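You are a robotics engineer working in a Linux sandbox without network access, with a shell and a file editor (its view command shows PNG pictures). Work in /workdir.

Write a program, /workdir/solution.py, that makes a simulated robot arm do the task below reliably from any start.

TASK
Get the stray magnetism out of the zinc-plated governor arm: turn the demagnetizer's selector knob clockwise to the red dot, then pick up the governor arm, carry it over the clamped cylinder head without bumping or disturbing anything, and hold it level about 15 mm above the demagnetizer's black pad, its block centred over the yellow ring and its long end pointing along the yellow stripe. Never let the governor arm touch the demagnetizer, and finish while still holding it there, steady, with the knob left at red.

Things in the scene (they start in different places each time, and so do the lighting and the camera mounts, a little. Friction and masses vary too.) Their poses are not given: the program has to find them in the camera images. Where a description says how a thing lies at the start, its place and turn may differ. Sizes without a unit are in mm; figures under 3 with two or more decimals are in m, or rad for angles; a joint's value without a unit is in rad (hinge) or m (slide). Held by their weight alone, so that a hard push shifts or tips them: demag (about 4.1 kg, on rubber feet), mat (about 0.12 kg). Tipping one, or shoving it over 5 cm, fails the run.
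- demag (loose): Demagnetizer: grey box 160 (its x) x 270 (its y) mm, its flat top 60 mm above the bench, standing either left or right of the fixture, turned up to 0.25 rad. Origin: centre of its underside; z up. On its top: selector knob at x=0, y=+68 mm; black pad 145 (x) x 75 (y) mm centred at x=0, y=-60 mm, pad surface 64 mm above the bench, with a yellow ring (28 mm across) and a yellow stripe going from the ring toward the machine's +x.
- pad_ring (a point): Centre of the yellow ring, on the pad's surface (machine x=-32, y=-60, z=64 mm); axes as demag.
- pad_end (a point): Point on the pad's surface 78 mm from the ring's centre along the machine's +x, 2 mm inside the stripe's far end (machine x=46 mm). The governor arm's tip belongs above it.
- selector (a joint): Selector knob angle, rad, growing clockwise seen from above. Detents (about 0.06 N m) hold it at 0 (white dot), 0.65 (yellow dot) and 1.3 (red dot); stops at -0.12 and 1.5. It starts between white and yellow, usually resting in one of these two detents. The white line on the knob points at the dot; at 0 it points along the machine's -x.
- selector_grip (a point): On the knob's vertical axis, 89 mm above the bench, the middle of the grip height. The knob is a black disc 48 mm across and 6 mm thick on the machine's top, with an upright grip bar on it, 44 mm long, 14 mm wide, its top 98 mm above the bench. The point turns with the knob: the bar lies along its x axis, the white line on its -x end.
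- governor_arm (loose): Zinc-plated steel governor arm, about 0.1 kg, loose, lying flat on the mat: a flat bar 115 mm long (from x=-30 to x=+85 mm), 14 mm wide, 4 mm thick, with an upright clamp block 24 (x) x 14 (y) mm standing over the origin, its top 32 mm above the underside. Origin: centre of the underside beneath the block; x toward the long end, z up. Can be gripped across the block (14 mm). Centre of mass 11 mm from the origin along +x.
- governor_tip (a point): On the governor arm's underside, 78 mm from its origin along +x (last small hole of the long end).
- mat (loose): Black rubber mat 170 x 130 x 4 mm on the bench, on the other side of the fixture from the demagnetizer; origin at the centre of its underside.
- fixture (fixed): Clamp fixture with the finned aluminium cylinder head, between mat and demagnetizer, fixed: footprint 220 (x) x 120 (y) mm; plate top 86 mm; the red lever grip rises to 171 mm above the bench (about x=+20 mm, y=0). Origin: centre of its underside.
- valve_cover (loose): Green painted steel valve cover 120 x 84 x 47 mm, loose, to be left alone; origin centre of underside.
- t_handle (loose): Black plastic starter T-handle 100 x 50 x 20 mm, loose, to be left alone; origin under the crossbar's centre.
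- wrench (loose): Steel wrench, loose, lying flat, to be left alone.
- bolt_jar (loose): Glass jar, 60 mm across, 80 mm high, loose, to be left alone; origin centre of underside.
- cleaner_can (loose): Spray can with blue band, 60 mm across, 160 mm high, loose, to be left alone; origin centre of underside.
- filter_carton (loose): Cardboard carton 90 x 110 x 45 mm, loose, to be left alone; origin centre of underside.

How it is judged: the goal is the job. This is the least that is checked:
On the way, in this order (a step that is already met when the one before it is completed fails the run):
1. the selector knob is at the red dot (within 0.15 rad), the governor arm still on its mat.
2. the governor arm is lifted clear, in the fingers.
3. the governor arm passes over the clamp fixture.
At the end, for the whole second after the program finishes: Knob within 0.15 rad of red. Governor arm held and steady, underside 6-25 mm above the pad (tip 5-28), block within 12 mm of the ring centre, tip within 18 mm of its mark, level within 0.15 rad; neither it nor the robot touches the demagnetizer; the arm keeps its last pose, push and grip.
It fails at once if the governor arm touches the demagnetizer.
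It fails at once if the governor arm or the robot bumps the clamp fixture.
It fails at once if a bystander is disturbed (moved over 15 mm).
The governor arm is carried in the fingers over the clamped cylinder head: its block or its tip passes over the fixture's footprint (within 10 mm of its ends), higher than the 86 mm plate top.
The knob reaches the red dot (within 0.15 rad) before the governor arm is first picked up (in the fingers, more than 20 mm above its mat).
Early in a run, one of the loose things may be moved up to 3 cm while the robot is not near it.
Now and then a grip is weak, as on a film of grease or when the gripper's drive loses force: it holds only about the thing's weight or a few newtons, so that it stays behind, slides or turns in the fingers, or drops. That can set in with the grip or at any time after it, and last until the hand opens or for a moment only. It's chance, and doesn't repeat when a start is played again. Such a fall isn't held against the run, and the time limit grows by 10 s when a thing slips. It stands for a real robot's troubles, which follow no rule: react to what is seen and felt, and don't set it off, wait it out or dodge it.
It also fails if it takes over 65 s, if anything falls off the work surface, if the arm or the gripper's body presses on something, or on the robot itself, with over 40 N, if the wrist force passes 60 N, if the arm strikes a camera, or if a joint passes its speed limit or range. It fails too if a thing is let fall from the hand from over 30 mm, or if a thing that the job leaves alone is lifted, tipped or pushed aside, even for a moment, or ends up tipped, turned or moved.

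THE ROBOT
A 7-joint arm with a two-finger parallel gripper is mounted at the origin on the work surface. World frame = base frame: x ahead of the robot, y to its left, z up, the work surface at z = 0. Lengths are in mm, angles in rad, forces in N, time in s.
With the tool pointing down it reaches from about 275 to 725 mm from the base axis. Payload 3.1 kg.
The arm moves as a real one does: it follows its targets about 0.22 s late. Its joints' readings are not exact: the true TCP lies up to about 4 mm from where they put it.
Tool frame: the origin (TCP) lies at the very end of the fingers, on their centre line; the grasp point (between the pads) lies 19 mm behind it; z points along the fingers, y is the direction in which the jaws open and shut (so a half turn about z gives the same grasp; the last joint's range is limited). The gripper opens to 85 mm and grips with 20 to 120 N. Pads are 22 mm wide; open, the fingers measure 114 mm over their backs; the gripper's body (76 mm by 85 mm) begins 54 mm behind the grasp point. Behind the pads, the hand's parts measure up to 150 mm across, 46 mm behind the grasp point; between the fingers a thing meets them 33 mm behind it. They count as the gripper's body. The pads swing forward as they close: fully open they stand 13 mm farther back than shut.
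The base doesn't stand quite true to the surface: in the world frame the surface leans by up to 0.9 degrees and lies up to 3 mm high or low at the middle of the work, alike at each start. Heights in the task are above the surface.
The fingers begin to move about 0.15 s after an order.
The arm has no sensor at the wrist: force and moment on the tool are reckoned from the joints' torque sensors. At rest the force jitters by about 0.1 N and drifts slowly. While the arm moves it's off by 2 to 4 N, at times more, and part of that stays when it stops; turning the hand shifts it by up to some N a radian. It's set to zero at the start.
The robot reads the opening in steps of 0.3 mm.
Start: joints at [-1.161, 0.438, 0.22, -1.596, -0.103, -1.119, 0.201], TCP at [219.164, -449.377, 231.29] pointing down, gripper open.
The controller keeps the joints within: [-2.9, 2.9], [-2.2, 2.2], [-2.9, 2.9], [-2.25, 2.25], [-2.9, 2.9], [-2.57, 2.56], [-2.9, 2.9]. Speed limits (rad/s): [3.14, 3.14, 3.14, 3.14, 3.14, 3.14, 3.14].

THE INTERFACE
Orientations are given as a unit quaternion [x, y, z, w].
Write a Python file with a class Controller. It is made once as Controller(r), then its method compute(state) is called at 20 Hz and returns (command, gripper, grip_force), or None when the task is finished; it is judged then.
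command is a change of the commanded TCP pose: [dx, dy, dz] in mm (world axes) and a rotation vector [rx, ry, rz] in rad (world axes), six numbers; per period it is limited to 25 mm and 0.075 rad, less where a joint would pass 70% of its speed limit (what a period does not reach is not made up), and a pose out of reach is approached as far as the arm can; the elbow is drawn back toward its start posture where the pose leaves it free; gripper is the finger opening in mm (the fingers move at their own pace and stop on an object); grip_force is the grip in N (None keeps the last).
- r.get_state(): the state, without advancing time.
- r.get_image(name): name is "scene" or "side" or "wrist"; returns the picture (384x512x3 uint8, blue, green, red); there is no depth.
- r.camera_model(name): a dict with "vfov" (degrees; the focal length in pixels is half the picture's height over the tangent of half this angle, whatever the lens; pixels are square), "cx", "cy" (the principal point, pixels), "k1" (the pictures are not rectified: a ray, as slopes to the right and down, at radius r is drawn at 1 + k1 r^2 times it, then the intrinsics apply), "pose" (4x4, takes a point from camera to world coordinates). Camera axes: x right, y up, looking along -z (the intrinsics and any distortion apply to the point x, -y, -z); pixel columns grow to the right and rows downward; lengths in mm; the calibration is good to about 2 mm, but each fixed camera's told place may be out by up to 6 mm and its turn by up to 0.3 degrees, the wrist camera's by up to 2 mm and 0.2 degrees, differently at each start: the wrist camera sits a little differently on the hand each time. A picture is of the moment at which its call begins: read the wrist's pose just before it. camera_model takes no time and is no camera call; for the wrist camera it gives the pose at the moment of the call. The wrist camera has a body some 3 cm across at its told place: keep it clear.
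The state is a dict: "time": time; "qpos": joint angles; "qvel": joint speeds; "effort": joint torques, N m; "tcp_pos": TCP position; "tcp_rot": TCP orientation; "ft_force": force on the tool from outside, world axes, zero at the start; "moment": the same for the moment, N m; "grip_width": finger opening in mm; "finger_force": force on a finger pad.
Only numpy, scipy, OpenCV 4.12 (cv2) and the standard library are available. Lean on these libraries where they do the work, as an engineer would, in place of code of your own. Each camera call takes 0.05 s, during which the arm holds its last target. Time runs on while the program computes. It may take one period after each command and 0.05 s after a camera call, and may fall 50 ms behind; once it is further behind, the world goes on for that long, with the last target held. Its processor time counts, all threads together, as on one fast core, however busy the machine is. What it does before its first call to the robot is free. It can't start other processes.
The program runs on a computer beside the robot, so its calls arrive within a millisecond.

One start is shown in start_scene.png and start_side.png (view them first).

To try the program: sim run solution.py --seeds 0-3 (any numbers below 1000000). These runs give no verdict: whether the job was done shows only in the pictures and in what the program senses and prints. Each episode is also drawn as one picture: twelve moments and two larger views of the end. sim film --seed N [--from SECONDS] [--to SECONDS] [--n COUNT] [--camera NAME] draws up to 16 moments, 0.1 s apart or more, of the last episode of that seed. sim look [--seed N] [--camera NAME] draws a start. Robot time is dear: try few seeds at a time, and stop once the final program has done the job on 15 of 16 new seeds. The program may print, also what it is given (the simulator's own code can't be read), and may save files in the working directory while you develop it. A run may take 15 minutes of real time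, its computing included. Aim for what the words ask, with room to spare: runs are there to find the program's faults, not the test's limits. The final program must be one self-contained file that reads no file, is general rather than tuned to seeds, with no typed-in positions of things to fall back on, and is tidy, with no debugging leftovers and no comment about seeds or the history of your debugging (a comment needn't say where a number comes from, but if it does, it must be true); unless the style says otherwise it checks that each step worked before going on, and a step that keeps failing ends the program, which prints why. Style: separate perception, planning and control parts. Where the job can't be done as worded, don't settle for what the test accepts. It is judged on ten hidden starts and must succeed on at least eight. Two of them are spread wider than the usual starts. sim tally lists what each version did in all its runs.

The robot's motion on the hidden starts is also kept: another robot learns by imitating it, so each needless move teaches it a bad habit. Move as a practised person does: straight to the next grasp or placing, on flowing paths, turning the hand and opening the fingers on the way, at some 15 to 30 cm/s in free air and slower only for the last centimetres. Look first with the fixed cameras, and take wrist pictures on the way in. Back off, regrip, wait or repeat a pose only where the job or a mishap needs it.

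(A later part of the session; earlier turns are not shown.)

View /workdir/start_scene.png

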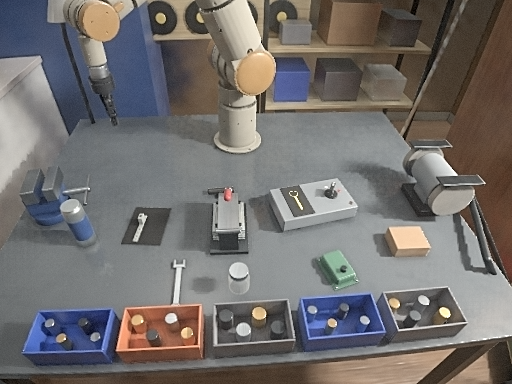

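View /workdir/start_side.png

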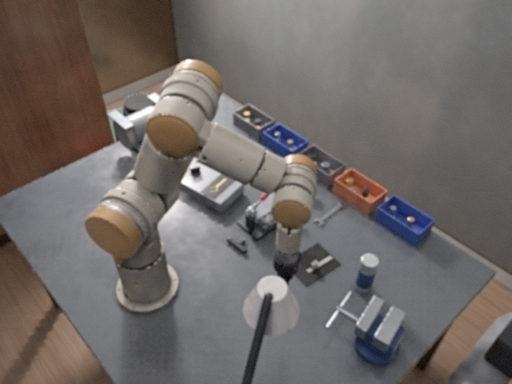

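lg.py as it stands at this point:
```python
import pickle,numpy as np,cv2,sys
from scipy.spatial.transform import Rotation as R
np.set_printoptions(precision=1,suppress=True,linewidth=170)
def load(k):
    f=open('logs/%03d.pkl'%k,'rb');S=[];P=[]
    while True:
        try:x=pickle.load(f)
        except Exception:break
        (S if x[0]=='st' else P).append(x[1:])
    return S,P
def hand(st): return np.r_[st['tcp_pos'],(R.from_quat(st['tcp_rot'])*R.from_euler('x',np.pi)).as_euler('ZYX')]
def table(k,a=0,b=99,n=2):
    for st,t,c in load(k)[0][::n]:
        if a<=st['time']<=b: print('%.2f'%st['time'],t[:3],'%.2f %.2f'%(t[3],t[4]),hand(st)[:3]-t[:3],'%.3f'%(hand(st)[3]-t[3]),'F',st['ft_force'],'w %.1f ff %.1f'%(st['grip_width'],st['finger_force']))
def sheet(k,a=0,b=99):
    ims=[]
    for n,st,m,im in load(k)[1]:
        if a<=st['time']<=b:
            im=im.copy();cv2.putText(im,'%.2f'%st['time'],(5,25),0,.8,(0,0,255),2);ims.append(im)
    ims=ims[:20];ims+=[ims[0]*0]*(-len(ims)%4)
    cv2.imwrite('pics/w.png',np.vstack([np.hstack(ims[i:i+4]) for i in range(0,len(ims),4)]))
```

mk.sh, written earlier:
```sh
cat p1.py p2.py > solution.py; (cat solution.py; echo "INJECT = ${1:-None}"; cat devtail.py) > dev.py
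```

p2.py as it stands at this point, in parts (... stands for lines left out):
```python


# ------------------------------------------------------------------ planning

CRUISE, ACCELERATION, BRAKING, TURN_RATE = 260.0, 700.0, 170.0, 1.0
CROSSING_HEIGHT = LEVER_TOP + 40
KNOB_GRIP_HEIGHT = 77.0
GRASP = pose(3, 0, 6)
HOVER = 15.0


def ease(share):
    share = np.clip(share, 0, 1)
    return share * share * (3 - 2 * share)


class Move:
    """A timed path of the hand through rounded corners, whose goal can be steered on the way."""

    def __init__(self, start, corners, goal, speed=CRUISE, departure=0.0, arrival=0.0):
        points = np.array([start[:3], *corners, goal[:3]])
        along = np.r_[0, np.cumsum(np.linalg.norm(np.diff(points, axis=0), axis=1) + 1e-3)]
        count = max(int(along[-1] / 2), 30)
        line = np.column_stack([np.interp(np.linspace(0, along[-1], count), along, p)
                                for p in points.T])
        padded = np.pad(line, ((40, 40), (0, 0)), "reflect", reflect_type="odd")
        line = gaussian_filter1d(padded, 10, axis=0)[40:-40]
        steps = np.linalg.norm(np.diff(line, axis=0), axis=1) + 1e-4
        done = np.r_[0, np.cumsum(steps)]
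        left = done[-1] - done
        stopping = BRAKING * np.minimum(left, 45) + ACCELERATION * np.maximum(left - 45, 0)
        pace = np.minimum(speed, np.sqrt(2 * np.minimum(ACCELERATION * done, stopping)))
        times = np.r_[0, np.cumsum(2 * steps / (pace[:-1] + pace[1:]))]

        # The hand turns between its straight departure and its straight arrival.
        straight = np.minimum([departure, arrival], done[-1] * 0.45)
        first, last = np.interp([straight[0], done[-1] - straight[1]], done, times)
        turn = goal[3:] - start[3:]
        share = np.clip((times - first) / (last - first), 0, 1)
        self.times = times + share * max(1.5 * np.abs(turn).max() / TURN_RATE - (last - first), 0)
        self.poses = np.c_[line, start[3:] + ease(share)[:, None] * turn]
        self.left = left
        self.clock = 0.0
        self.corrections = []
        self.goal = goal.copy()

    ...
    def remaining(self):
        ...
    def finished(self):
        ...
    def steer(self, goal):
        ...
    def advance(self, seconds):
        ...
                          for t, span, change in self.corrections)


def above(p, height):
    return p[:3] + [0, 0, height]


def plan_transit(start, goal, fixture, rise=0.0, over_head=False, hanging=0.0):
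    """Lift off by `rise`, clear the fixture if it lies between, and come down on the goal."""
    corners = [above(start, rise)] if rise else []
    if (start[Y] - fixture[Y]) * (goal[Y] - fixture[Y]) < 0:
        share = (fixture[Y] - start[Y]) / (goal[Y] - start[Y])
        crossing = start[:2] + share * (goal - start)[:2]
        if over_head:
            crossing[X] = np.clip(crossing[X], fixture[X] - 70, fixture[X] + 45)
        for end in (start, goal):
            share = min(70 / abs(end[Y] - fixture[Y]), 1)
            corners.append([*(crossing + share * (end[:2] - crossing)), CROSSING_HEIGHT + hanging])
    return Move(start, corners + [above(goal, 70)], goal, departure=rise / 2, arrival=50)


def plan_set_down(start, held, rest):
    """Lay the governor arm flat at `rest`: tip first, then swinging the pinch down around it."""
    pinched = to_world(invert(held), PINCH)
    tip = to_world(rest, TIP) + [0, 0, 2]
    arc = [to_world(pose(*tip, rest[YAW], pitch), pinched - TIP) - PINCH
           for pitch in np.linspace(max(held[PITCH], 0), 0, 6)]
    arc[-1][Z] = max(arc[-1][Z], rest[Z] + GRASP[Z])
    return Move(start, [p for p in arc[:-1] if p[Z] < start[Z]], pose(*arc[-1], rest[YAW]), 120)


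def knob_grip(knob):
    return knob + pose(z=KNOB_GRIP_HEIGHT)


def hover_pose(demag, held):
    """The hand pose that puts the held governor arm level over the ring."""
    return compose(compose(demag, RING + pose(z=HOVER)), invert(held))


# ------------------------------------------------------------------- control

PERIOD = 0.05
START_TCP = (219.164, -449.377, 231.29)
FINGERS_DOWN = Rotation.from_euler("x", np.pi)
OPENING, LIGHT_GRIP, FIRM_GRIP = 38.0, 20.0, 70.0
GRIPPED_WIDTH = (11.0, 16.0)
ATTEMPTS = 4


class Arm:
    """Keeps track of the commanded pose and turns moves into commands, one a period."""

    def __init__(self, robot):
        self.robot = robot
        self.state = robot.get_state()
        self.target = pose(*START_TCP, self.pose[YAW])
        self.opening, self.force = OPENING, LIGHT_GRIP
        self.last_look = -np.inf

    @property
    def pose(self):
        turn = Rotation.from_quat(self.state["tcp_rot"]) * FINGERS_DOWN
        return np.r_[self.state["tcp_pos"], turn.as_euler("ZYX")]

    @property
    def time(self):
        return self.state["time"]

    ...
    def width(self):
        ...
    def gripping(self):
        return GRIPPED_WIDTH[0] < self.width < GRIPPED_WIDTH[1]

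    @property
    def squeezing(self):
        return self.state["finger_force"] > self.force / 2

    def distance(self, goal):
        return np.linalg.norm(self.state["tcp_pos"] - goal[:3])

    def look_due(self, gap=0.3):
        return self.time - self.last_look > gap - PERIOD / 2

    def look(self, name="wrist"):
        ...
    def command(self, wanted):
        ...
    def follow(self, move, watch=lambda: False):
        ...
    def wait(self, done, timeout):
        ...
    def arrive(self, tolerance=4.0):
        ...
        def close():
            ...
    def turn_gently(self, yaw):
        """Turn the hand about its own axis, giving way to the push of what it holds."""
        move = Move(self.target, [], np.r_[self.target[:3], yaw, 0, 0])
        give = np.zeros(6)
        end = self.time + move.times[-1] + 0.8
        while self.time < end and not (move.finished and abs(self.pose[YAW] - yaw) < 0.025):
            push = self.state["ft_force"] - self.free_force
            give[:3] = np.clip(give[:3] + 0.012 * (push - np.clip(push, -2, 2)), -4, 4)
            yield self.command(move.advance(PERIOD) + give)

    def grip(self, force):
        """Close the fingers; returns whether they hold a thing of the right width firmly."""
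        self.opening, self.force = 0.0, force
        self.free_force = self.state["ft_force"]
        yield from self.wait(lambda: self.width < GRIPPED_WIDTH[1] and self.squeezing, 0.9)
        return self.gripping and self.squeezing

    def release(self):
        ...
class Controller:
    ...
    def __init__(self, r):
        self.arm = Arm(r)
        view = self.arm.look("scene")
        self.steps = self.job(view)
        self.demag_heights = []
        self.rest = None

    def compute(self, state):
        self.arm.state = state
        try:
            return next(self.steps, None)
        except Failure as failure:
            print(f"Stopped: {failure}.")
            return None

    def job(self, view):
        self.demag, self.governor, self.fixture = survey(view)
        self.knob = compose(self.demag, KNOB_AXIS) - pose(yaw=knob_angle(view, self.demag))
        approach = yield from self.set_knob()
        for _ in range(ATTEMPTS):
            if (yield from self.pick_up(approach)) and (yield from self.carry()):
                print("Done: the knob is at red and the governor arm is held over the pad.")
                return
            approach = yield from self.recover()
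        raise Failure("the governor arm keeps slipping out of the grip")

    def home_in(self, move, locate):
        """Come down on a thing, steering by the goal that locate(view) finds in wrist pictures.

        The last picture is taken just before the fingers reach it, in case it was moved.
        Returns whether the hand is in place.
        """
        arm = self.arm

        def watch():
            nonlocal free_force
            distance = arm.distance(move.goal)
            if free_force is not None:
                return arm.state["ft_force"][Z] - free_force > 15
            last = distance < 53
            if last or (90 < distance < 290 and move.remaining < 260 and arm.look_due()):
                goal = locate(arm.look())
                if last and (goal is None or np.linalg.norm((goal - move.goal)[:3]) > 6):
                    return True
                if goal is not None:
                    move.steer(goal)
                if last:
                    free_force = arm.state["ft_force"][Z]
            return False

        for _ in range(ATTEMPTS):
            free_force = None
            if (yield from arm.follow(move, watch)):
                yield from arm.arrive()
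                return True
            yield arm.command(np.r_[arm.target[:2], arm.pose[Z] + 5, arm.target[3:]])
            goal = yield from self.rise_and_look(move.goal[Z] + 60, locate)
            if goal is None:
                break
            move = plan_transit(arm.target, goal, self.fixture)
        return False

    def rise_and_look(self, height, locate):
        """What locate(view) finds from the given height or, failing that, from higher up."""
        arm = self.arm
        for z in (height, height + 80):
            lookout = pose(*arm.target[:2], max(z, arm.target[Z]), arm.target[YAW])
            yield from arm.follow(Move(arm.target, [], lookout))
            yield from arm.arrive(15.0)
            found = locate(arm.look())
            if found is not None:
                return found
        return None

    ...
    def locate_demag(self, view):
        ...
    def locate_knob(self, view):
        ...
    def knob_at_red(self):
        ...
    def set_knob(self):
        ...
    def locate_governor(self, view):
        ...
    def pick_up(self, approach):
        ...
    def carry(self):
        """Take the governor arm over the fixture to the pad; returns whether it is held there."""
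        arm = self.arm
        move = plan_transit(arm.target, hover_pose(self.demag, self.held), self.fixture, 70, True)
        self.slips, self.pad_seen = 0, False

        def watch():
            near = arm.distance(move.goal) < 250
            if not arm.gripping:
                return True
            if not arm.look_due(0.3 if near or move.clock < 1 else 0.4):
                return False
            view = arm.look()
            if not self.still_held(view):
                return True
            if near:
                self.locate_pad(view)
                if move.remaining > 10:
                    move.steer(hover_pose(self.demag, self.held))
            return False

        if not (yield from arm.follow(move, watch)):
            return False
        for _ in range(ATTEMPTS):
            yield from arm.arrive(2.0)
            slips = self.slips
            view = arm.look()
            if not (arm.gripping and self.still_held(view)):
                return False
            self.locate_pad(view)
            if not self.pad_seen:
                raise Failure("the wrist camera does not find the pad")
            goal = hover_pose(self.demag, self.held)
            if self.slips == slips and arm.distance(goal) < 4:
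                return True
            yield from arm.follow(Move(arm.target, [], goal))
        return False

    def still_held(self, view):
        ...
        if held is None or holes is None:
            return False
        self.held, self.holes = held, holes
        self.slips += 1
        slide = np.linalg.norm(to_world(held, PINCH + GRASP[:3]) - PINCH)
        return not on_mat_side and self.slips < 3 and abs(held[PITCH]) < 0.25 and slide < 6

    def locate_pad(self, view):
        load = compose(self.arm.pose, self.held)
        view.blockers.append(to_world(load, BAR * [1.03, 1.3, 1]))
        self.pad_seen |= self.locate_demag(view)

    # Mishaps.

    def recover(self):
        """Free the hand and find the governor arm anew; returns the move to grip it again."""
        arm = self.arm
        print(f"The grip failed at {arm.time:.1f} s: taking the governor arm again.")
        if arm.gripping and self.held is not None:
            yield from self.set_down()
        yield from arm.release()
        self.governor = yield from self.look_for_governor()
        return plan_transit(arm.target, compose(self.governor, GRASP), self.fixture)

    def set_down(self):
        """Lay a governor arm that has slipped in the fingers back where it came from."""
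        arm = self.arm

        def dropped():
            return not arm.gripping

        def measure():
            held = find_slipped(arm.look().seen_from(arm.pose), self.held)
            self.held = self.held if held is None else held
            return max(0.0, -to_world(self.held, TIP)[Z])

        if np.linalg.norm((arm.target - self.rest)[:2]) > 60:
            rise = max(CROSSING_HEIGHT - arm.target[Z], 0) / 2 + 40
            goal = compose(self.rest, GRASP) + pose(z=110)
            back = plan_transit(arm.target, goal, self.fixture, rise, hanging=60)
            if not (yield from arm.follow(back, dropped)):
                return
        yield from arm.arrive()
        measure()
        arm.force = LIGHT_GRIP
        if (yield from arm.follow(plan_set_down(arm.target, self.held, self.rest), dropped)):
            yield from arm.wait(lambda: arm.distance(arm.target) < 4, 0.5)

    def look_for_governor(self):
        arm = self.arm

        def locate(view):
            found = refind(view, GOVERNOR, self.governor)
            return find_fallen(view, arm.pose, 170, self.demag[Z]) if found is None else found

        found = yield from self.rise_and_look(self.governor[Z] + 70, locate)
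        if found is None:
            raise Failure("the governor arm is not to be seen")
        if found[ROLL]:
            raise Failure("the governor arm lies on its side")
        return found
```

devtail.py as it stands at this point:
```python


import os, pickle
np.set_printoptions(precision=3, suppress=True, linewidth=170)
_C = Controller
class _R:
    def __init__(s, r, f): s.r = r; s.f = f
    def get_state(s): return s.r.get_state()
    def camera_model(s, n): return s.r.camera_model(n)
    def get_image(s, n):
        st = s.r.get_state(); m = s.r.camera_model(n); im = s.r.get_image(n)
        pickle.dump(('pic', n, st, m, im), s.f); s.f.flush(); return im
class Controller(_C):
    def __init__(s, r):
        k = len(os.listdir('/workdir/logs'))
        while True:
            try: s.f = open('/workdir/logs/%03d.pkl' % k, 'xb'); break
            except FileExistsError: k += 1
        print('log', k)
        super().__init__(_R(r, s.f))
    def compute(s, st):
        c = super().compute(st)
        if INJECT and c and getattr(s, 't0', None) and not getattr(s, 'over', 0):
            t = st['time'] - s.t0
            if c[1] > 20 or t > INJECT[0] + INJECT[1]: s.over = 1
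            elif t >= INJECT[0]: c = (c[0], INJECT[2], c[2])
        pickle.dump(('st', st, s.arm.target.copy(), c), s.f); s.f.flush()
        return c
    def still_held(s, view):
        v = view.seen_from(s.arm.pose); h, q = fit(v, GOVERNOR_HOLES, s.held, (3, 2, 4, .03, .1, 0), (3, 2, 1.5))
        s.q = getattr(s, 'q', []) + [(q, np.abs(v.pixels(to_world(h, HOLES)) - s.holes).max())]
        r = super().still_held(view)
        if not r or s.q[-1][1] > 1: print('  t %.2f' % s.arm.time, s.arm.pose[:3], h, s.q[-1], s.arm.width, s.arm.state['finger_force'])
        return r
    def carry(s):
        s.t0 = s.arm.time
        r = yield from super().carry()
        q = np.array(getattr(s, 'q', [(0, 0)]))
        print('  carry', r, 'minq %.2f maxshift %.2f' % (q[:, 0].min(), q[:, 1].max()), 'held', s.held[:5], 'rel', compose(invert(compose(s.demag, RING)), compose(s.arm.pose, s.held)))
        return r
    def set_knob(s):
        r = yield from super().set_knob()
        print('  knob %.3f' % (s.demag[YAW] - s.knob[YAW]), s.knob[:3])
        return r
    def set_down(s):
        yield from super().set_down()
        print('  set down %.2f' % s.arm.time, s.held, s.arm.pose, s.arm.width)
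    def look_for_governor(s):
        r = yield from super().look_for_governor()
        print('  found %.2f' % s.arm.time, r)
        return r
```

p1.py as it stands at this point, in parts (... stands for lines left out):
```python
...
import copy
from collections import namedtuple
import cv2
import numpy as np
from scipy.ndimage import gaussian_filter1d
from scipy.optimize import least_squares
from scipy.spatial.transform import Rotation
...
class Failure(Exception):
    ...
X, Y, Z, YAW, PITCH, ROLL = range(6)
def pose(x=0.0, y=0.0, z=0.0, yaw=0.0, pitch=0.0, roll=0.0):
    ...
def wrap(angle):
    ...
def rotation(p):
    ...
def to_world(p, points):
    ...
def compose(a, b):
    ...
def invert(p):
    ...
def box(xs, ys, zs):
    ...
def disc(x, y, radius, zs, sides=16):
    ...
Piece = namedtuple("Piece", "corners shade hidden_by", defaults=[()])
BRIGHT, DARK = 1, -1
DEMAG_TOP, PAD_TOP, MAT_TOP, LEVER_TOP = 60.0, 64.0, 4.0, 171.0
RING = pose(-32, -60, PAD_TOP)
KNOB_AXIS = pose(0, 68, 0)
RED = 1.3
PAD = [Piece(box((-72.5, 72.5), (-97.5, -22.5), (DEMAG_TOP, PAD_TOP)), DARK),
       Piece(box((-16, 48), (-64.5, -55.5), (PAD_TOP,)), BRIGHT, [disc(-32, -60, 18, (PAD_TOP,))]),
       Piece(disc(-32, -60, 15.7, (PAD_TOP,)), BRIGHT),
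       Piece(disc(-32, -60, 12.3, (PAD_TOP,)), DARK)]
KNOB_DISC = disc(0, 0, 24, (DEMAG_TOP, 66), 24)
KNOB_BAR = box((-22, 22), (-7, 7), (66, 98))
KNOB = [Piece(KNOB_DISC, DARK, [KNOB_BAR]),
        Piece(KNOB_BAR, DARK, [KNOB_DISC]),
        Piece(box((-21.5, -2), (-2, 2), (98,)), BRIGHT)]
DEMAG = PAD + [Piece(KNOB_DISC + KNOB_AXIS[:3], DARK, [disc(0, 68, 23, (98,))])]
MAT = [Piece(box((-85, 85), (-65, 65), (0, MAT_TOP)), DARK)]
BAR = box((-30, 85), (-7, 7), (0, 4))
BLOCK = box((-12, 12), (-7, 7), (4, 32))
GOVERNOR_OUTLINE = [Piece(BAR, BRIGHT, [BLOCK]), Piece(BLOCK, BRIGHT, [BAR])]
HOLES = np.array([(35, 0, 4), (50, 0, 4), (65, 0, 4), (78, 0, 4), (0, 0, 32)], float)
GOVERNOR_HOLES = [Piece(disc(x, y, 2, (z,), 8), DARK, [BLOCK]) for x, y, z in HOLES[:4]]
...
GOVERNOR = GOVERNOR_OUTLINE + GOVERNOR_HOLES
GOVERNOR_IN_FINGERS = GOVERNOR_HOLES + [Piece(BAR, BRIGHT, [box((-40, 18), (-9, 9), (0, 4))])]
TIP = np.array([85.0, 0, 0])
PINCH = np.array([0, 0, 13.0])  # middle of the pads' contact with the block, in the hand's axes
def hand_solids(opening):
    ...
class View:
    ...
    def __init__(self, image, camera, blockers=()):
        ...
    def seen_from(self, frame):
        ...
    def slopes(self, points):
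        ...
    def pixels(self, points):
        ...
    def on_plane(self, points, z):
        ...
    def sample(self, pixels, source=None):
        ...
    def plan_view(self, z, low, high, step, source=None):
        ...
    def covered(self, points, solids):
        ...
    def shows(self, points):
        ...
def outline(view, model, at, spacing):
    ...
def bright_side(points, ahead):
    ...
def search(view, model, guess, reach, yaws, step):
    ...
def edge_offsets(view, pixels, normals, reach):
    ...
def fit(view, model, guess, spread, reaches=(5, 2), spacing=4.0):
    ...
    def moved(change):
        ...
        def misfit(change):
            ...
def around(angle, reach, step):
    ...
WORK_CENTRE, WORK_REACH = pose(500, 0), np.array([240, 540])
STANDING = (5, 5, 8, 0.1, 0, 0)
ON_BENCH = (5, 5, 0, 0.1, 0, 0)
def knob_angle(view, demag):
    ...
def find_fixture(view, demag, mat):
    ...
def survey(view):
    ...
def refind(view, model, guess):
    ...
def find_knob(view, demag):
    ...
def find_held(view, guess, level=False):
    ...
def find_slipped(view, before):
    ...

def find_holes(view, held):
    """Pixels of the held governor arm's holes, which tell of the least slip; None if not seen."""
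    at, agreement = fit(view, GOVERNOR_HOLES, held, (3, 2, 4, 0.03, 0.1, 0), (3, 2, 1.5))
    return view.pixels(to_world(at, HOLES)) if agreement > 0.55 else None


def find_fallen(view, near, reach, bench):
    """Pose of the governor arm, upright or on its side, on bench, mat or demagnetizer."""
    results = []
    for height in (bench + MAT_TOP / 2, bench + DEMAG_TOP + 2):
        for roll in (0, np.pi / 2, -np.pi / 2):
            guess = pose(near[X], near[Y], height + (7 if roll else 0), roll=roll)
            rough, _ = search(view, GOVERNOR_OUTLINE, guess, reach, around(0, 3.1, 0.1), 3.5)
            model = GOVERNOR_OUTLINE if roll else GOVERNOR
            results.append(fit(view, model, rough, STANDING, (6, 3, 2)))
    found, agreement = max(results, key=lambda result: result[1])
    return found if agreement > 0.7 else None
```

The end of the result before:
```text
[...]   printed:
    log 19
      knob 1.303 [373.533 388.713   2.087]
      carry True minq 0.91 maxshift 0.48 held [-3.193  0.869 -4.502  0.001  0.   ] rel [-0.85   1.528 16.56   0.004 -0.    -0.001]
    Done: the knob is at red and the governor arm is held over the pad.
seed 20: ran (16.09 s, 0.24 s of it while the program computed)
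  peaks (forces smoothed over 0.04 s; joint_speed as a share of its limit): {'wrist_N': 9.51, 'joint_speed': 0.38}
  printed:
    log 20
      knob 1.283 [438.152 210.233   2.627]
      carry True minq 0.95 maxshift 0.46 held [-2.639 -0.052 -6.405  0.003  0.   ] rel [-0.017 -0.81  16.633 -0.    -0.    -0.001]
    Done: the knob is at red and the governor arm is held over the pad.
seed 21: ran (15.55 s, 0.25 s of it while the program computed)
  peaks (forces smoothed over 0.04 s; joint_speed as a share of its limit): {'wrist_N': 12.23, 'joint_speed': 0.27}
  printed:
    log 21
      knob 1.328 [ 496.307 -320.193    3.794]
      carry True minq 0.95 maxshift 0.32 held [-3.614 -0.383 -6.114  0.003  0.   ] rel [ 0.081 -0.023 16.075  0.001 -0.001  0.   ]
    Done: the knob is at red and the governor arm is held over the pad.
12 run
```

```bash
cd /workdir; python3 -c "
from lg import *
table(10,7.9,11.2,1);sheet(10,7,12)"
```

View /workdir/pics/w.png

```text
7.93 [493.9 282.6  11.5] -0.43 0.00 [-0.1 -0.3  4.4] -0.001 F [-1.6 -0.9  0.4] w 38.0 ff 0.0
7.98 [493.9 282.6  11.5] -0.43 0.00 [ 0.2 -0.2  3.2] -0.001 F [-1.6 -1.2  0.5] w 38.0 ff 0.0
8.03 [493.9 282.6  11.5] -0.43 0.00 [ 0.5 -0.3  2.3] -0.001 F [-1.6 -1.2  0.6] w 38.0 ff 0.0
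8.08 [493.9 282.6  11.5] -0.43 0.00 [ 0.9 -0.4  1.7] 0.000 F [-1.7 -1.2  0.7] w 38.0 ff 0.0
8.13 [493.9 282.6  11.5] -0.43 0.00 [ 1.  -0.4  1.3] 0.001 F [-1.7 -0.8  0.8] w 38.0 ff 0.0
8.18 [493.9 282.6  11.5] -0.43 0.00 [ 0.8 -0.3  1. ] 0.000 F [-1.4 -0.6  1.1] w 32.2 ff 0.0
8.23 [493.9 282.6  11.5] -0.43 0.00 [ 0.6 -0.2  0.7] -0.000 F [-1.7 -0.7  0.8] w 24.7 ff 0.0
8.28 [493.9 282.6  11.5] -0.43 0.00 [ 0.5 -0.1  0.6] -0.000 F [-1.3 -0.7  1. ] w 17.1 ff 0.0
8.33 [493.9 282.6  12.9] -0.43 0.00 [ 0.8  0.  -0.4] -0.001 F [-1.  -0.4  0.8] w 12.8 ff 68.7
8.43 [493.9 282.6  15.1] -0.43 0.00 [ 0.9  0.3 -2.8] -0.000 F [-0.8 -0.2  7.1] w 12.8 ff 69.7
8.48 [493.9 282.6  19.4] -0.43 0.00 [ 0.9  0.3 -7.1] -0.000 F [-0.4 -0.5  4.9] w 12.8 ff 69.6
8.53 [493.9 282.6  25.5] -0.43 0.00 [  0.9   0.3 -13.2] -0.001 F [ 0.2 -1.1  2.9] w 12.8 ff 69.2
8.58 [493.9 282.6  33.4] -0.43 0.00 [  0.6   0.4 -21.1] -0.001 F [-0.6 -0.8  0.9] w 13.3 ff 33.4
8.63 [493.9 282.6  33.4] -0.43 0.00 [ -0.3   0.6 -21.3] -0.001 F [-0.4 -0.9  1.3] w 13.9 ff 5.7
8.73 [493.9 282.6  33.4] -0.43 0.00 [ -2.5  -1.3 -15.9] -0.001 F [-1.8 -0.5 -0.8] w 13.9 ff 3.0
8.78 [493.9 282.6  33.4] -0.43 0.00 [ -1.1  -1.4 -10.5] -0.002 F [-3.3 -2.5 -0.8] w 13.9 ff 2.6
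8.83 [493.9 282.6  33.4] -0.43 0.00 [ 0.3 -0.8 -6.2] -0.002 F [-2.4 -2.2 -1. ] w 13.9 ff 2.3
8.88 [493.9 282.4  32.6] -0.43 0.00 [ 0.8 -0.1 -2.6] -0.002 F [-2.6 -2.1 -0.2] w 13.9 ff 2.5
9.31 [493.6 282.1  30.5] -0.43 0.00 [-0.1  1.   2.4] -0.000 F [-1.2 -3.3 -2.2] w 12.8 ff 23.5
9.36 [493.1 282.2  28.9] -0.43 0.00 [0.4 1.1 4.1] -0.000 F [-1.  -3.3 -2.5] w 12.8 ff 23.5
9.41 [492.7 282.3  27.7] -0.43 0.00 [0.7 0.9 5.3] 0.000 F [-1.  -3.  -2.4] w 12.8 ff 23.5
9.46 [492.4 282.5  26.9] -0.43 0.00 [1.  0.4 6.2] -0.000 F [-1.1 -2.7 -2.7] w 12.8 ff 23.5
9.51 [492.3 282.5  26.5] -0.43 0.00 [ 1.3 -0.3  6.6] -0.001 F [-0.8 -2.9 -3.2] w 12.8 ff 23.5
9.56 [492.3 282.5  26.4] -0.43 0.00 [ 1.8 -0.5  6.8] -0.001 F [-1.7 -2.9 -3.5] w 12.8 ff 23.5
9.61 [492.3 282.5  26.4] -0.43 0.00 [2.8 0.4 6.7] -0.001 F [-1.  -1.7 -3. ] w 12.8 ff 23.5
9.66 [492.3 282.5  26.4] -0.43 0.00 [2.9 0.5 6.3] -0.001 F [-6.  -2.5 17.5] w 12.8 ff 25.7
9.71 [492.3 282.5  26.4] -0.43 0.00 [2.9 0.5 6.2] -0.001 F [-7.1 -2.9 28.6] w 12.8 ff 26.8
9.76 [492.3 282.5  26.4] -0.43 0.00 [2.9 0.5 6.2] -0.001 F [-7.6 -2.7 30.9] w 12.8 ff 27.0
9.81 [492.3 282.5  26.4] -0.43 0.00 [2.9 0.5 6.2] -0.001 F [-8.  -2.9 33.9] w 12.8 ff 27.3
9.86 [492.3 282.5  26.4] -0.43 0.00 [2.9 0.5 6.1] -0.000 F [-8.  -2.8 35.4] w 12.8 ff 27.5
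9.91 [492.3 282.5  26.4] -0.43 0.00 [2.9 0.5 6.2] -0.000 F [-7.9 -2.7 36.6] w 12.8 ff 27.6
9.96 [492.3 282.5  26.4] -0.43 0.00 [2.9 0.5 6.1] -0.000 F [-8.3 -2.8 37.2] w 12.8 ff 27.7
10.01 [492.3 282.5  26.4] -0.43 0.00 [2.9 0.5 6.1] -0.000 F [-8.5 -2.8 37.3] w 12.8 ff 27.7
10.06 [492.3 282.5  26.4] -0.43 0.00 [2.9 0.5 6.1] -0.000 F [-8.6 -2.8 37.6] w 12.8 ff 27.7
10.11 [492.3 282.5  26.4] -0.43 0.00 [2.9 0.5 6.1] -0.000 F [-8.7 -2.9 37.8] w 12.8 ff 27.7
10.16 [492.3 282.5  26.4] -0.43 0.00 [2.9 0.5 6.1] -0.000 F [-8.7 -2.8 37.9] w 12.8 ff 27.7
10.21 [492.3 282.5  26.4] -0.43 0.00 [2.9 0.5 6.1] -0.000 F [-8.7 -2.8 37.9] w 12.8 ff 27.7
10.26 [492.3 282.5  26.4] -0.43 0.00 [2.9 0.5 6.1] -0.000 F [-8.7 -2.8 38. ] w 12.8 ff 27.7
10.31 [492.3 282.5  27.6] -0.43 0.00 [2.  0.6 3.1] -0.000 F [-2.3 -0.8 -0.4] w 18.8 ff 0.0
10.36 [492.3 282.5  29.9] -0.43 0.00 [ 0.2  0.2 -1.2] -0.001 F [-3.2 -0.9 -2. ] w 26.1 ff 0.0
10.41 [492.3 282.5  34.3] -0.43 0.00 [ 0.9  0.7 -5.3] -0.000 F [-1.3  0.6  0.2] w 33.6 ff 0.0
10.46 [492.3 282.5  39.8] -0.43 0.00 [  0.2   0.1 -11.3] -0.000 F [-2.1 -0.3 -1.3] w 37.7 ff 0.0
10.51 [492.3 282.5  45.1] -0.43 0.00 [ -0.2   0.1 -16.9] -0.000 F [-2.1 -0.2 -1.5] w 38.0 ff 0.0
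10.56 [492.3 282.5  50. ] -0.43 0.00 [  0.1   0.7 -21.3] -0.001 F [-1.6 -0.2 -1.3] w 38.0 ff 0.0
10.61 [492.3 282.5  54.4] -0.43 0.00 [ -1.    0.1 -25. ] -0.000 F [-1.5  0.2 -1.9] w 38.0 ff 0.0
10.66 [492.3 282.5  58.5] -0.43 0.00 [ -2.  -1. -26.] -0.001 F [-2.4 -1.6 -1.8] w 38.0 ff 0.0
10.71 [492.3 282.5  62.1] -0.43 0.00 [ -1.3  -1.3 -24.6] -0.001 F [-0.6 -1.5 -0.6] w 38.0 ff 0.0
10.76 [492.3 282.5  65.2] -0.43 0.00 [ -0.4  -1.2 -22.2] -0.001 F [-1.2 -0.9  0.5] w 38.0 ff 0.0
10.81 [492.3 282.5  68. ] -0.43 0.00 [  0.2  -0.7 -19.5] -0.001 F [ 0.1 -1.7  2.4] w 38.0 ff 0.0
10.86 [492.3 282.5  70.3] -0.43 0.00 [  0.3   0.  -17. ] -0.000 F [-1.1 -2.4  0.8] w 38.0 ff 0.0
10.91 [492.3 282.5  72.2] -0.43 0.00 [ -0.1   1.  -14.9] 0.001 F [-2.4 -1.6  1. ] w 38.0 ff 0.0
10.96 [492.3 282.5  73.6] -0.43 0.00 [ -0.4   1.6 -12.7] 0.002 F [-1.8 -1.8  1.7] w 38.0 ff 0.0
11.01 [492.3 282.5  74.4] -0.43 0.00 [ -0.7   1.8 -10.4] 0.003 F [-2.1 -1.   1.7] w 38.0 ff 0.0
11.06 [492.3 282.5  75. ] -0.43 0.00 [-0.8  1.8 -8.3] 0.003 F [-2.9 -0.8 -0.3] w 38.0 ff 0.0
11.11 [492.3 282.5  75.5] -0.43 0.00 [-0.7  1.6 -6.6] 0.002 F [-2.4 -0.8  0.5] w 38.0 ff 0.0
11.16 [492.4 282.6  74.6] -0.43 0.00 [-0.5  1.  -3.8] 0.002 F [-1.4 -0.3 -0.1] w 38.0 ff 0.0
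```

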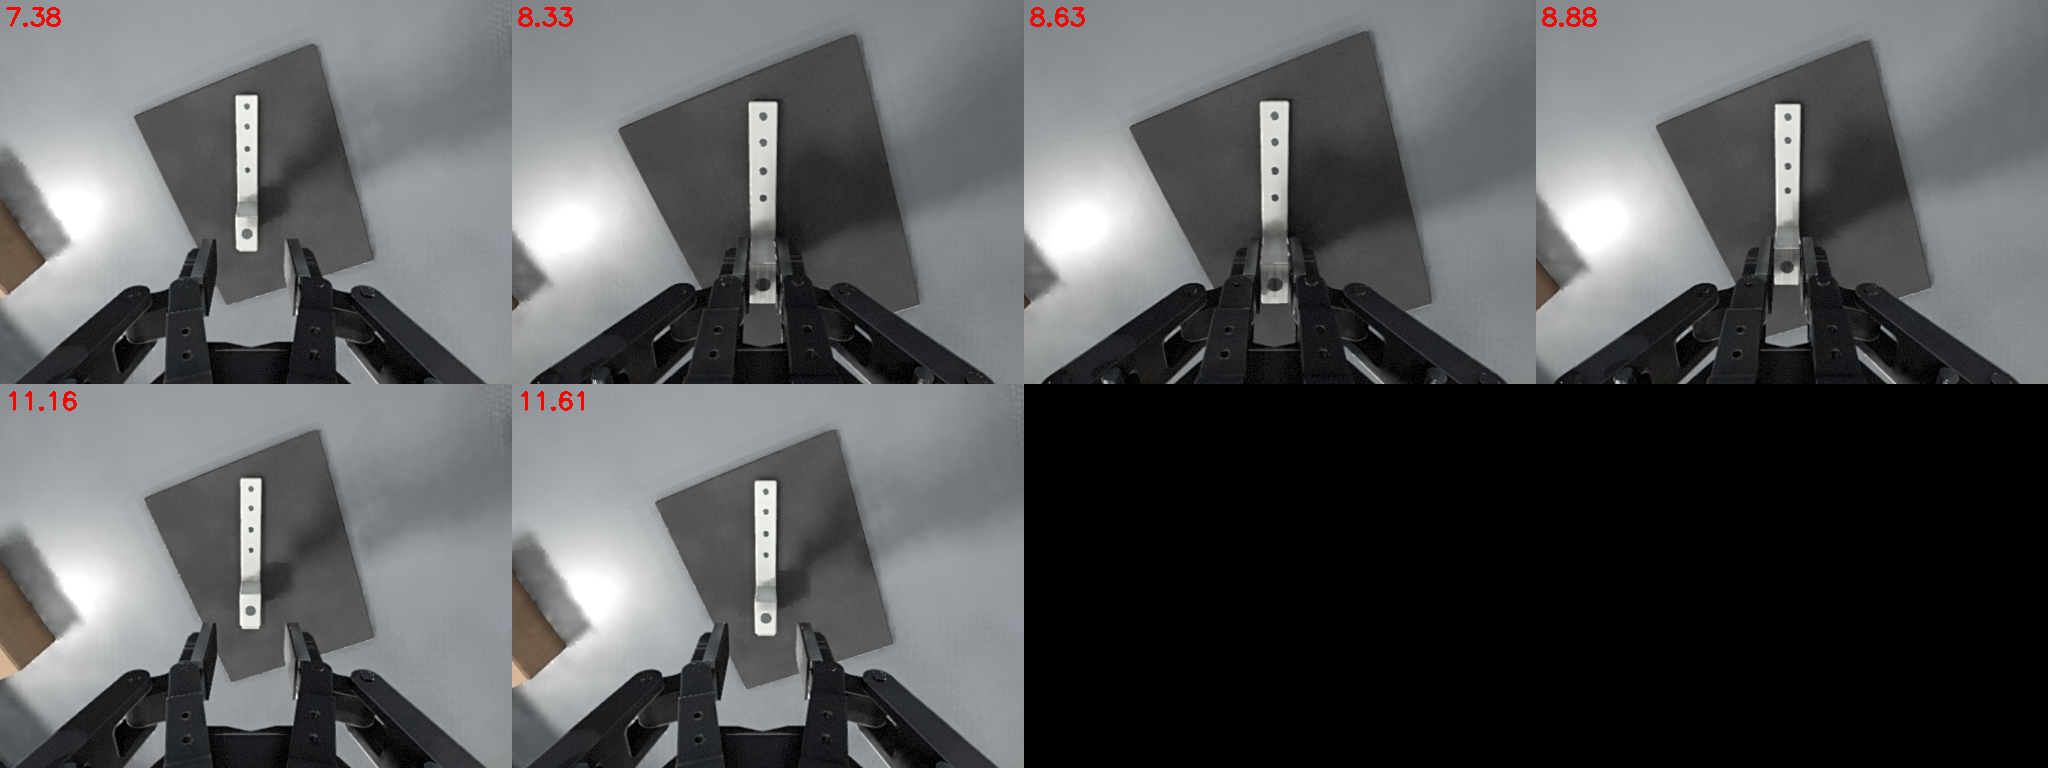

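```bash
cd /workdir; python3 - <<'E'
s=open('p2.py').read()
a=s.index("def plan_transit(");b=s.index("def knob_grip(")
s=s[:a]+'''def plan_transit(start, goal, fixture, rise=0.0, over_head=False, hanging=0.0):
    """Lift off by `rise`, clear the fixture if it is in the way, and come down on the goal.

    With `over_head` the path is bent, if need be, to cross above the cylinder head.
    `hanging` is extra height for a load that hangs below the fingers.
    """
    corners = [above(start, rise)] if rise else []
    side = np.sign(goal[Y] - fixture[Y])
    before = (fixture[Y] - start[Y]) * side
    if before > -FIXTURE_ZONE:
        crossing = start[:2] + (goal - start)[:2] * max(before, 0) / abs(goal[Y] - start[Y])
        if over_head:
            crossing[X] = np.clip(crossing[X], fixture[X] - 70, fixture[X] + 45)
        for end in (start, goal) if before > FIXTURE_ZONE else (goal,):
            share = min(FIXTURE_ZONE / abs(end[Y] - crossing[Y]), 1)
            corners.append([*(crossing + share * (end[:2] - crossing)), CROSSING_HEIGHT + hanging])
    return Move(start, corners + [above(goal, 70)], goal, departure=rise / 2, arrival=50)


def plan_carry(start, goal, fixture):
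    if np.linalg.norm((goal - start)[:2]) < 60:
        return Move(start, [above(start, HOVER + 10)], goal, departure=15)
    return plan_transit(start, goal, fixture, 70, over_head=True)


def plan_set_down(start, held, rest):
    """Bring the governor arm flat just over `rest`: tip first, then swinging down around it."""
    pinched = to_world(invert(held), PINCH)
    tip = to_world(rest, TIP) + [0, 0, 5]
    arc = [to_world(pose(*tip, rest[YAW], pitch), pinched - TIP) - PINCH
           for pitch in np.linspace(max(held[PITCH], 0), 0, 6)]
    arc[-1][Z] = max(arc[-1][Z], rest[Z] + GRASP[Z])
    return Move(start, [p for p in arc[:-1] if p[Z] < start[Z]], pose(*arc[-1], rest[YAW]), 120)


def plan_lookouts(start, height):
    """Two places to look from: straight up, then higher and drawn back toward the base."""
    first = pose(start[X], start[Y], max(height, start[Z]), start[YAW])
    radius = np.linalg.norm(start[:2])
    return first, pose(*(start[:2] * max(radius - 110, 300) / radius), first[Z] + 80, start[YAW])


def check_graspable(governor, demag, fixture):
    """Refuse a fallen governor arm that the hand cannot take from above."""
    by_fixture = np.abs(governor - fixture)
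    by_demag = np.abs(compose(invert(demag), governor))
    if governor[ROLL]:
        raise Failure("the governor arm has fallen on its side")
    if by_fixture[X] < 150 and by_fixture[Y] < 120:
        raise Failure("the governor arm lies too close to the fixture")
    if by_demag[X] < 120 and by_demag[Y] < 190 and by_demag[Z] < DEMAG_TOP / 2:
        raise Failure("the governor arm lies too close to the demagnetizer's side")
    if abs(governor[YAW] - np.arctan2(governor[Y], governor[X])) > 2.6:
        raise Failure("the governor arm points where the wrist cannot turn")


'''+s[b:]
s=s.replace("KNOB_GRIP_HEIGHT = 77.0\nGRASP = pose(3, 0, 6)\nHOVER = 15.0","""FIXTURE_ZONE = 70.0  # the crossing height is kept this far to either side of the fixture's middle
KNOB_GRIP_HEIGHT = 77.0
GRASP = pose(3, 0, 6)  # the hand in the governor arm's axes, a little toward its centre of mass
HOVER = 15.0""")
s=s.replace('''        for z in (height, height + 80):
            lookout = pose(*arm.target[:2], max(z, arm.target[Z]), arm.target[YAW])
''','''        for lookout in plan_lookouts(arm.target, height):
''')
s=s.replace("or, failing that, from higher up.","or, failing that, from further off.")
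s=s.replace("move = plan_transit(arm.target, hover_pose(self.demag, self.held), self.fixture, 70, True)","move = plan_carry(arm.target, hover_pose(self.demag, self.held), self.fixture)")
s=s.replace('''            if not arm.gripping:
                return True
            if not arm.look_due(0.3 if near or move.clock < 1 else 0.4):''','''            if not arm.gripping or (not arm.squeezing and self.on_mat_side()):
                return True
            if not arm.look_due(0.3 if near or move.clock < 1 or not arm.squeezing else 0.4):''')
a=s.index("    def still_held(");b=s.index("    def locate_pad(")
s=s[:a]+'''    def on_mat_side(self):
        return (self.arm.pose[Y] - self.fixture[Y]) * np.sign(self.rest[Y] - self.fixture[Y]) > 120

    def still_held(self, view):
        """Whether the governor arm sits well enough in the fingers to go on.

        A small slip far from the mat is noted, so that the hand can make up for it.
        """
        view = view.seen_from(self.arm.pose)
        holes = find_holes(view, self.held)
        if holes is not None and np.abs(holes - self.holes).max() < 1.2:
            return True
        held = find_held(view, self.held)
        if held is None or holes is None:
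            return False
        self.held, self.holes = held, holes
        self.slips += 1
        slide = np.linalg.norm(to_world(held, PINCH + GRASP[:3]) - PINCH)
        return self.slips < 3 and abs(held[PITCH]) < 0.25 and slide < 6 and not self.on_mat_side()

'''+s[b:]
a=s.index("    def recover(")
s=s[:a]+'''    def recover(self):
        """Free the hand and find the governor arm anew; returns the move to grip it again."""
        arm = self.arm
        print(f"The grip failed at {arm.time:.1f} s: taking the governor arm again.")
        if arm.gripping and self.held is not None:
            yield from self.set_down()
        if arm.width < GRIPPED_WIDTH[0] and arm.target[Z] > self.governor[Z] + 70:
            arm.opening = OPENING
            yield from arm.wait(lambda: False, FALL_TIME)
        yield from arm.release()

        def locate(view):
            found = refind(view, GOVERNOR, self.governor)
            return find_fallen(view, arm.pose, self.demag[Z]) if found is None else found

        found = yield from self.rise_and_look(max(self.governor[Z], arm.pose[Z] - 25) + 70, locate)
        if found is None:
            raise Failure("the governor arm is not to be seen")
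        check_graspable(found, self.demag, self.fixture)
        self.governor = found
        return plan_transit(arm.target, compose(found, GRASP), self.fixture)

    def set_down(self):
        """Lay a governor arm that has slipped in the fingers back on its mat."""
        arm = self.arm
        grasp = compose(self.rest, GRASP)
        if np.linalg.norm((arm.target - grasp)[:2]) > 60:
            rise = 0 if self.on_mat_side() else max(CROSSING_HEIGHT - arm.target[Z], 0) / 2 + 30
            over_mat = grasp + pose(z=40)
            if not self.on_mat_side():
                over_mat[Z] += 60
            back = plan_transit(arm.target, over_mat, self.fixture, rise, hanging=60)
            if not (yield from arm.follow(back, lambda: not arm.gripping)):
                return
        yield from arm.arrive(10.0)
        held = find_slipped(arm.look().seen_from(arm.pose), self.held)
        lowering = plan_set_down(arm.target, self.held if held is None else held, self.rest)
        arm.force = LIGHT_GRIP
        arm.tare()

        def landed():
            return not arm.gripping or arm.push[Z] > 10

        if lowering.goal[Z] < arm.pose[Z] and (yield from arm.follow(lowering, landed)):
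            yield from arm.wait(lambda: landed() or arm.distance(arm.target) < 6, 0.5)
'''
s=s.replace('''            rise = 0 if self.on_mat_side() else max(CROSSING_HEIGHT - arm.target[Z], 0) / 2 + 30
            over_mat = grasp + pose(z=40)
            if not self.on_mat_side():
                over_mat[Z] += 60
            back = plan_transit(arm.target, over_mat, self.fixture, rise, hanging=60)
''','''            back = plan_return(arm.target, grasp + pose(z=HANGING + 10), self.fixture)
''')
s=s.replace('''def plan_set_down(''','''def plan_return(start, goal, fixture):
    """The way back to the mat with a load that may swing down in the fingers."""
    if (start[Y] - fixture[Y]) * np.sign(goal[Y] - fixture[Y]) > FIXTURE_ZONE:
        return Move(start, [], goal)
    rise = max(CROSSING_HEIGHT - start[Z], 0) + 20
    return plan_transit(start, goal, fixture, rise, hanging=HANGING)


def plan_set_down(''')
s=s.replace("HOVER = 15.0","HOVER = 15.0\nHANGING = 70.0  # how far below the fingertips the governor arm can swing")
s=s.replace("ATTEMPTS = 4","FALL_TIME = 0.5  # for a dropped thing to come to rest\nATTEMPTS = 4")
s=s.replace("push = self.state[\"ft_force\"] - self.free_force\n            give[:3] = np.clip(give[:3] + 0.012 * (push - np.clip(push, -2, 2)), -4, 4)","give[:3] = np.clip(give[:3] + 0.012 * (self.push - np.clip(self.push, -2, 2)), -4, 4)")
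s=s.replace('''        self.free_force = self.state["ft_force"]
        yield from self.wait''','''        self.tare()
        yield from self.wait''')
s=s.replace('''    def distance(self, goal):''','''    @property
    def push(self):
        """Force on the hand since the last tare."""
        return self.state["ft_force"] - self.free_force

    def tare(self):
        self.free_force = np.array(self.state["ft_force"])

    def distance(self, goal):''')
s=s.replace("        self.last_look = -np.inf\n","        self.last_look = -np.inf\n        self.free_force = np.zeros(3)\n")
s=s.replace("nonlocal free_force","nonlocal confirmed").replace('''            if free_force is not None:
                return arm.state["ft_force"][Z] - free_force > 15''','''            if confirmed:
                return arm.push[Z] > 15''').replace('''                if last:
                    free_force = arm.state["ft_force"][Z]
''','''                confirmed = last
                arm.tare()
''').replace("            free_force = None\n","            confirmed = False\n")
s=s.replace('''        view = self.arm.look("scene")
        self.steps = self.job(view)
        self.demag_heights = []
        self.rest = None
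''','''        self.demag = self.knob = self.governor = self.fixture = None
        self.demag_heights = []
        self.rest = None  # where the governor arm lay on its mat
        self.held = self.holes = None  # how it sits in the fingers: pose, and pixels of its holes
        self.slips, self.pad_seen = 0, False
        self.steps = self.job()
''').replace('''    def job(self, view):
''','''    def job(self):
        view = self.arm.look("scene")
''')
s=s.replace('''    def __init__(self, start, corners, goal, speed=CRUISE, departure=0.0, arrival=0.0):
''','''    def __init__(self, start, corners, goal, speed=CRUISE, departure=0.0, arrival=0.0):
        """The hand does not turn over the first `departure` and the last `arrival` mm."""
''').replace("        # The hand turns between its straight departure and its straight arrival.\n","")
open('p2.py','w').write(s)
s=open('p1.py').read()
s=s.replace("def find_fallen(view, near, reach, bench):","def find_fallen(view, near, bench):").replace("guess, reach, around(0, 3.1, 0.1), 3.5)","guess, 180, around(0, 3.1, 0.1), 3.5)")
open('p1.py','w').write(s)
s=open('devtail.py').read()
s=s[:s.index("    def look_for_governor")]+'''    def recover(s):
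        r = yield from super().recover()
        print('  found %.2f' % s.arm.time, s.governor)
        return r
'''
s=s.replace("        super().__init__(_R(r, s.f))","        super().__init__(_R(r, s.f))")
s+='''_fs = find_slipped
def find_slipped(v, b):
    r = _fs(v, b); print('  slipped', r); return r
'''
open('devtail.py','w').write(s)
E
run(){ sh mk.sh "$1"; echo "== $1"; sim run dev.py --seeds $2 | grep -v "drawn\|1 run"; }
run "(0.8, 99, 19)" 12; run "(3.6, 99, 19)" 13; run "(0.9, 99, 14.15)" 14; run "(2.2, 0.3, 14.2)" 16
```

```text
== (0.8, 99, 19)
seed 12: ran (18.27 s, 0.52 s of it while the program computed)
  peaks (forces smoothed over 0.04 s; joint_speed as a share of its limit): {'wrist_N': 11.7, 'joint_speed': 0.25}
  printed:
    log 22
      knob 1.311 [ 540.127 -199.009    4.295]
      carry False minq 0.00 maxshift 0.00 held [-3.18  -0.016 -5.81  -0.     0.   ] rel [-119.137  600.796  -59.789    0.182   -0.       0.001]
    The grip failed at 9.8 s: taking the governor arm again.
      slipped [ -1.949  -0.06  -10.647  -0.001  -0.028   0.   ]
      set down 10.00 [-3.18  -0.016 -5.81  -0.     0.    -0.   ] [480.956 292.594  18.278  -0.005   0.005  -0.001] 13.92
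      found 11.47 [478.78  292.615   7.747  -0.009   0.      0.   ]
      carry True minq 0.93 maxshift 0.34 held [-2.1   -0.06  -5.545  0.004  0.   ] rel [-0.509 -0.976 16.24  -0.005  0.    -0.001]
    Done: the knob is at red and the governor arm is held over the pad.
== (3.6, 99, 19)
seed 13: ran (18.16 s, 1.76 s of it while the program computed)
  peaks (forces smoothed over 0.04 s; joint_speed as a share of its limit): {'wrist_N': 12.24, 'joint_speed': 0.25}
  printed:
    log 23
      knob 1.311 [ 554.227 -142.957    3.67 ]
      carry False minq 0.95 maxshift 0.17 held [-3.323 -1.112 -6.051  0.002  0.   ] rel [ 2.167  4.019 38.367  0.008 -0.001  0.001]
    The grip failed at 12.9 s: taking the governor arm again.
    Stopped: the governor arm is not to be seen.
== (0.9, 99, 14.15)
seed 14: ran (22.97 s, 0.97 s of it while the program computed)
  peaks (forces smoothed over 0.04 s; joint_speed as a share of its limit): {'wrist_N': 12.61, 'joint_speed': 0.26}
  printed:
    log 24
      knob 1.304 [ 597.588 -226.15     3.492]
      carry False minq 0.98 maxshift 0.19 held [-3.127 -0.606 -5.903  0.003  0.   ] rel [-93.767 551.526  71.186   0.496  -0.007   0.003]
    The grip failed at 11.3 s: taking the governor arm again.
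      slipped None
      set down 13.90 [-3.127 -0.606 -5.903  0.003  0.    -0.   ] [562.079 304.374  21.165   0.34    0.001  -0.   ] 14.21
      found 15.05 [563.413 165.266   2.139   0.389   0.      0.   ]
      carry True minq 0.91 maxshift 0.27 held [-2.297 -0.632 -5.594  0.004  0.   ] rel [-0.314 -0.348 16.476  0.    -0.    -0.   ]
    Done: the knob is at red and the governor arm is held over the pad.
== (2.2, 0.3, 14.2)
seed 16: ran (17.04 s, 1.74 s of it while the program computed)
  peaks (forces smoothed over 0.04 s; joint_speed as a share of its limit): {'wrist_N': 12.03, 'joint_speed': 0.24}
  printed:
    log 25
      knob 1.323 [ 462.643 -175.191    3.846]
      t 11.10 [499.674 -53.178 208.134] [-3.716  0.081 -5.986 -0.005  0.066 -0.   ] (np.float64(1.0), np.float64(1.9539971766917574)) 14.21 0.05189367919228971
      carry False minq 0.98 maxshift 1.95 held [-3.325  0.215 -7.724 -0.004  0.008] rel [ 61.881 171.084 119.579   0.019   0.002  -0.003]
    The grip failed at 11.4 s: taking the governor arm again.
    Stopped: the governor arm has fallen on its side.
```

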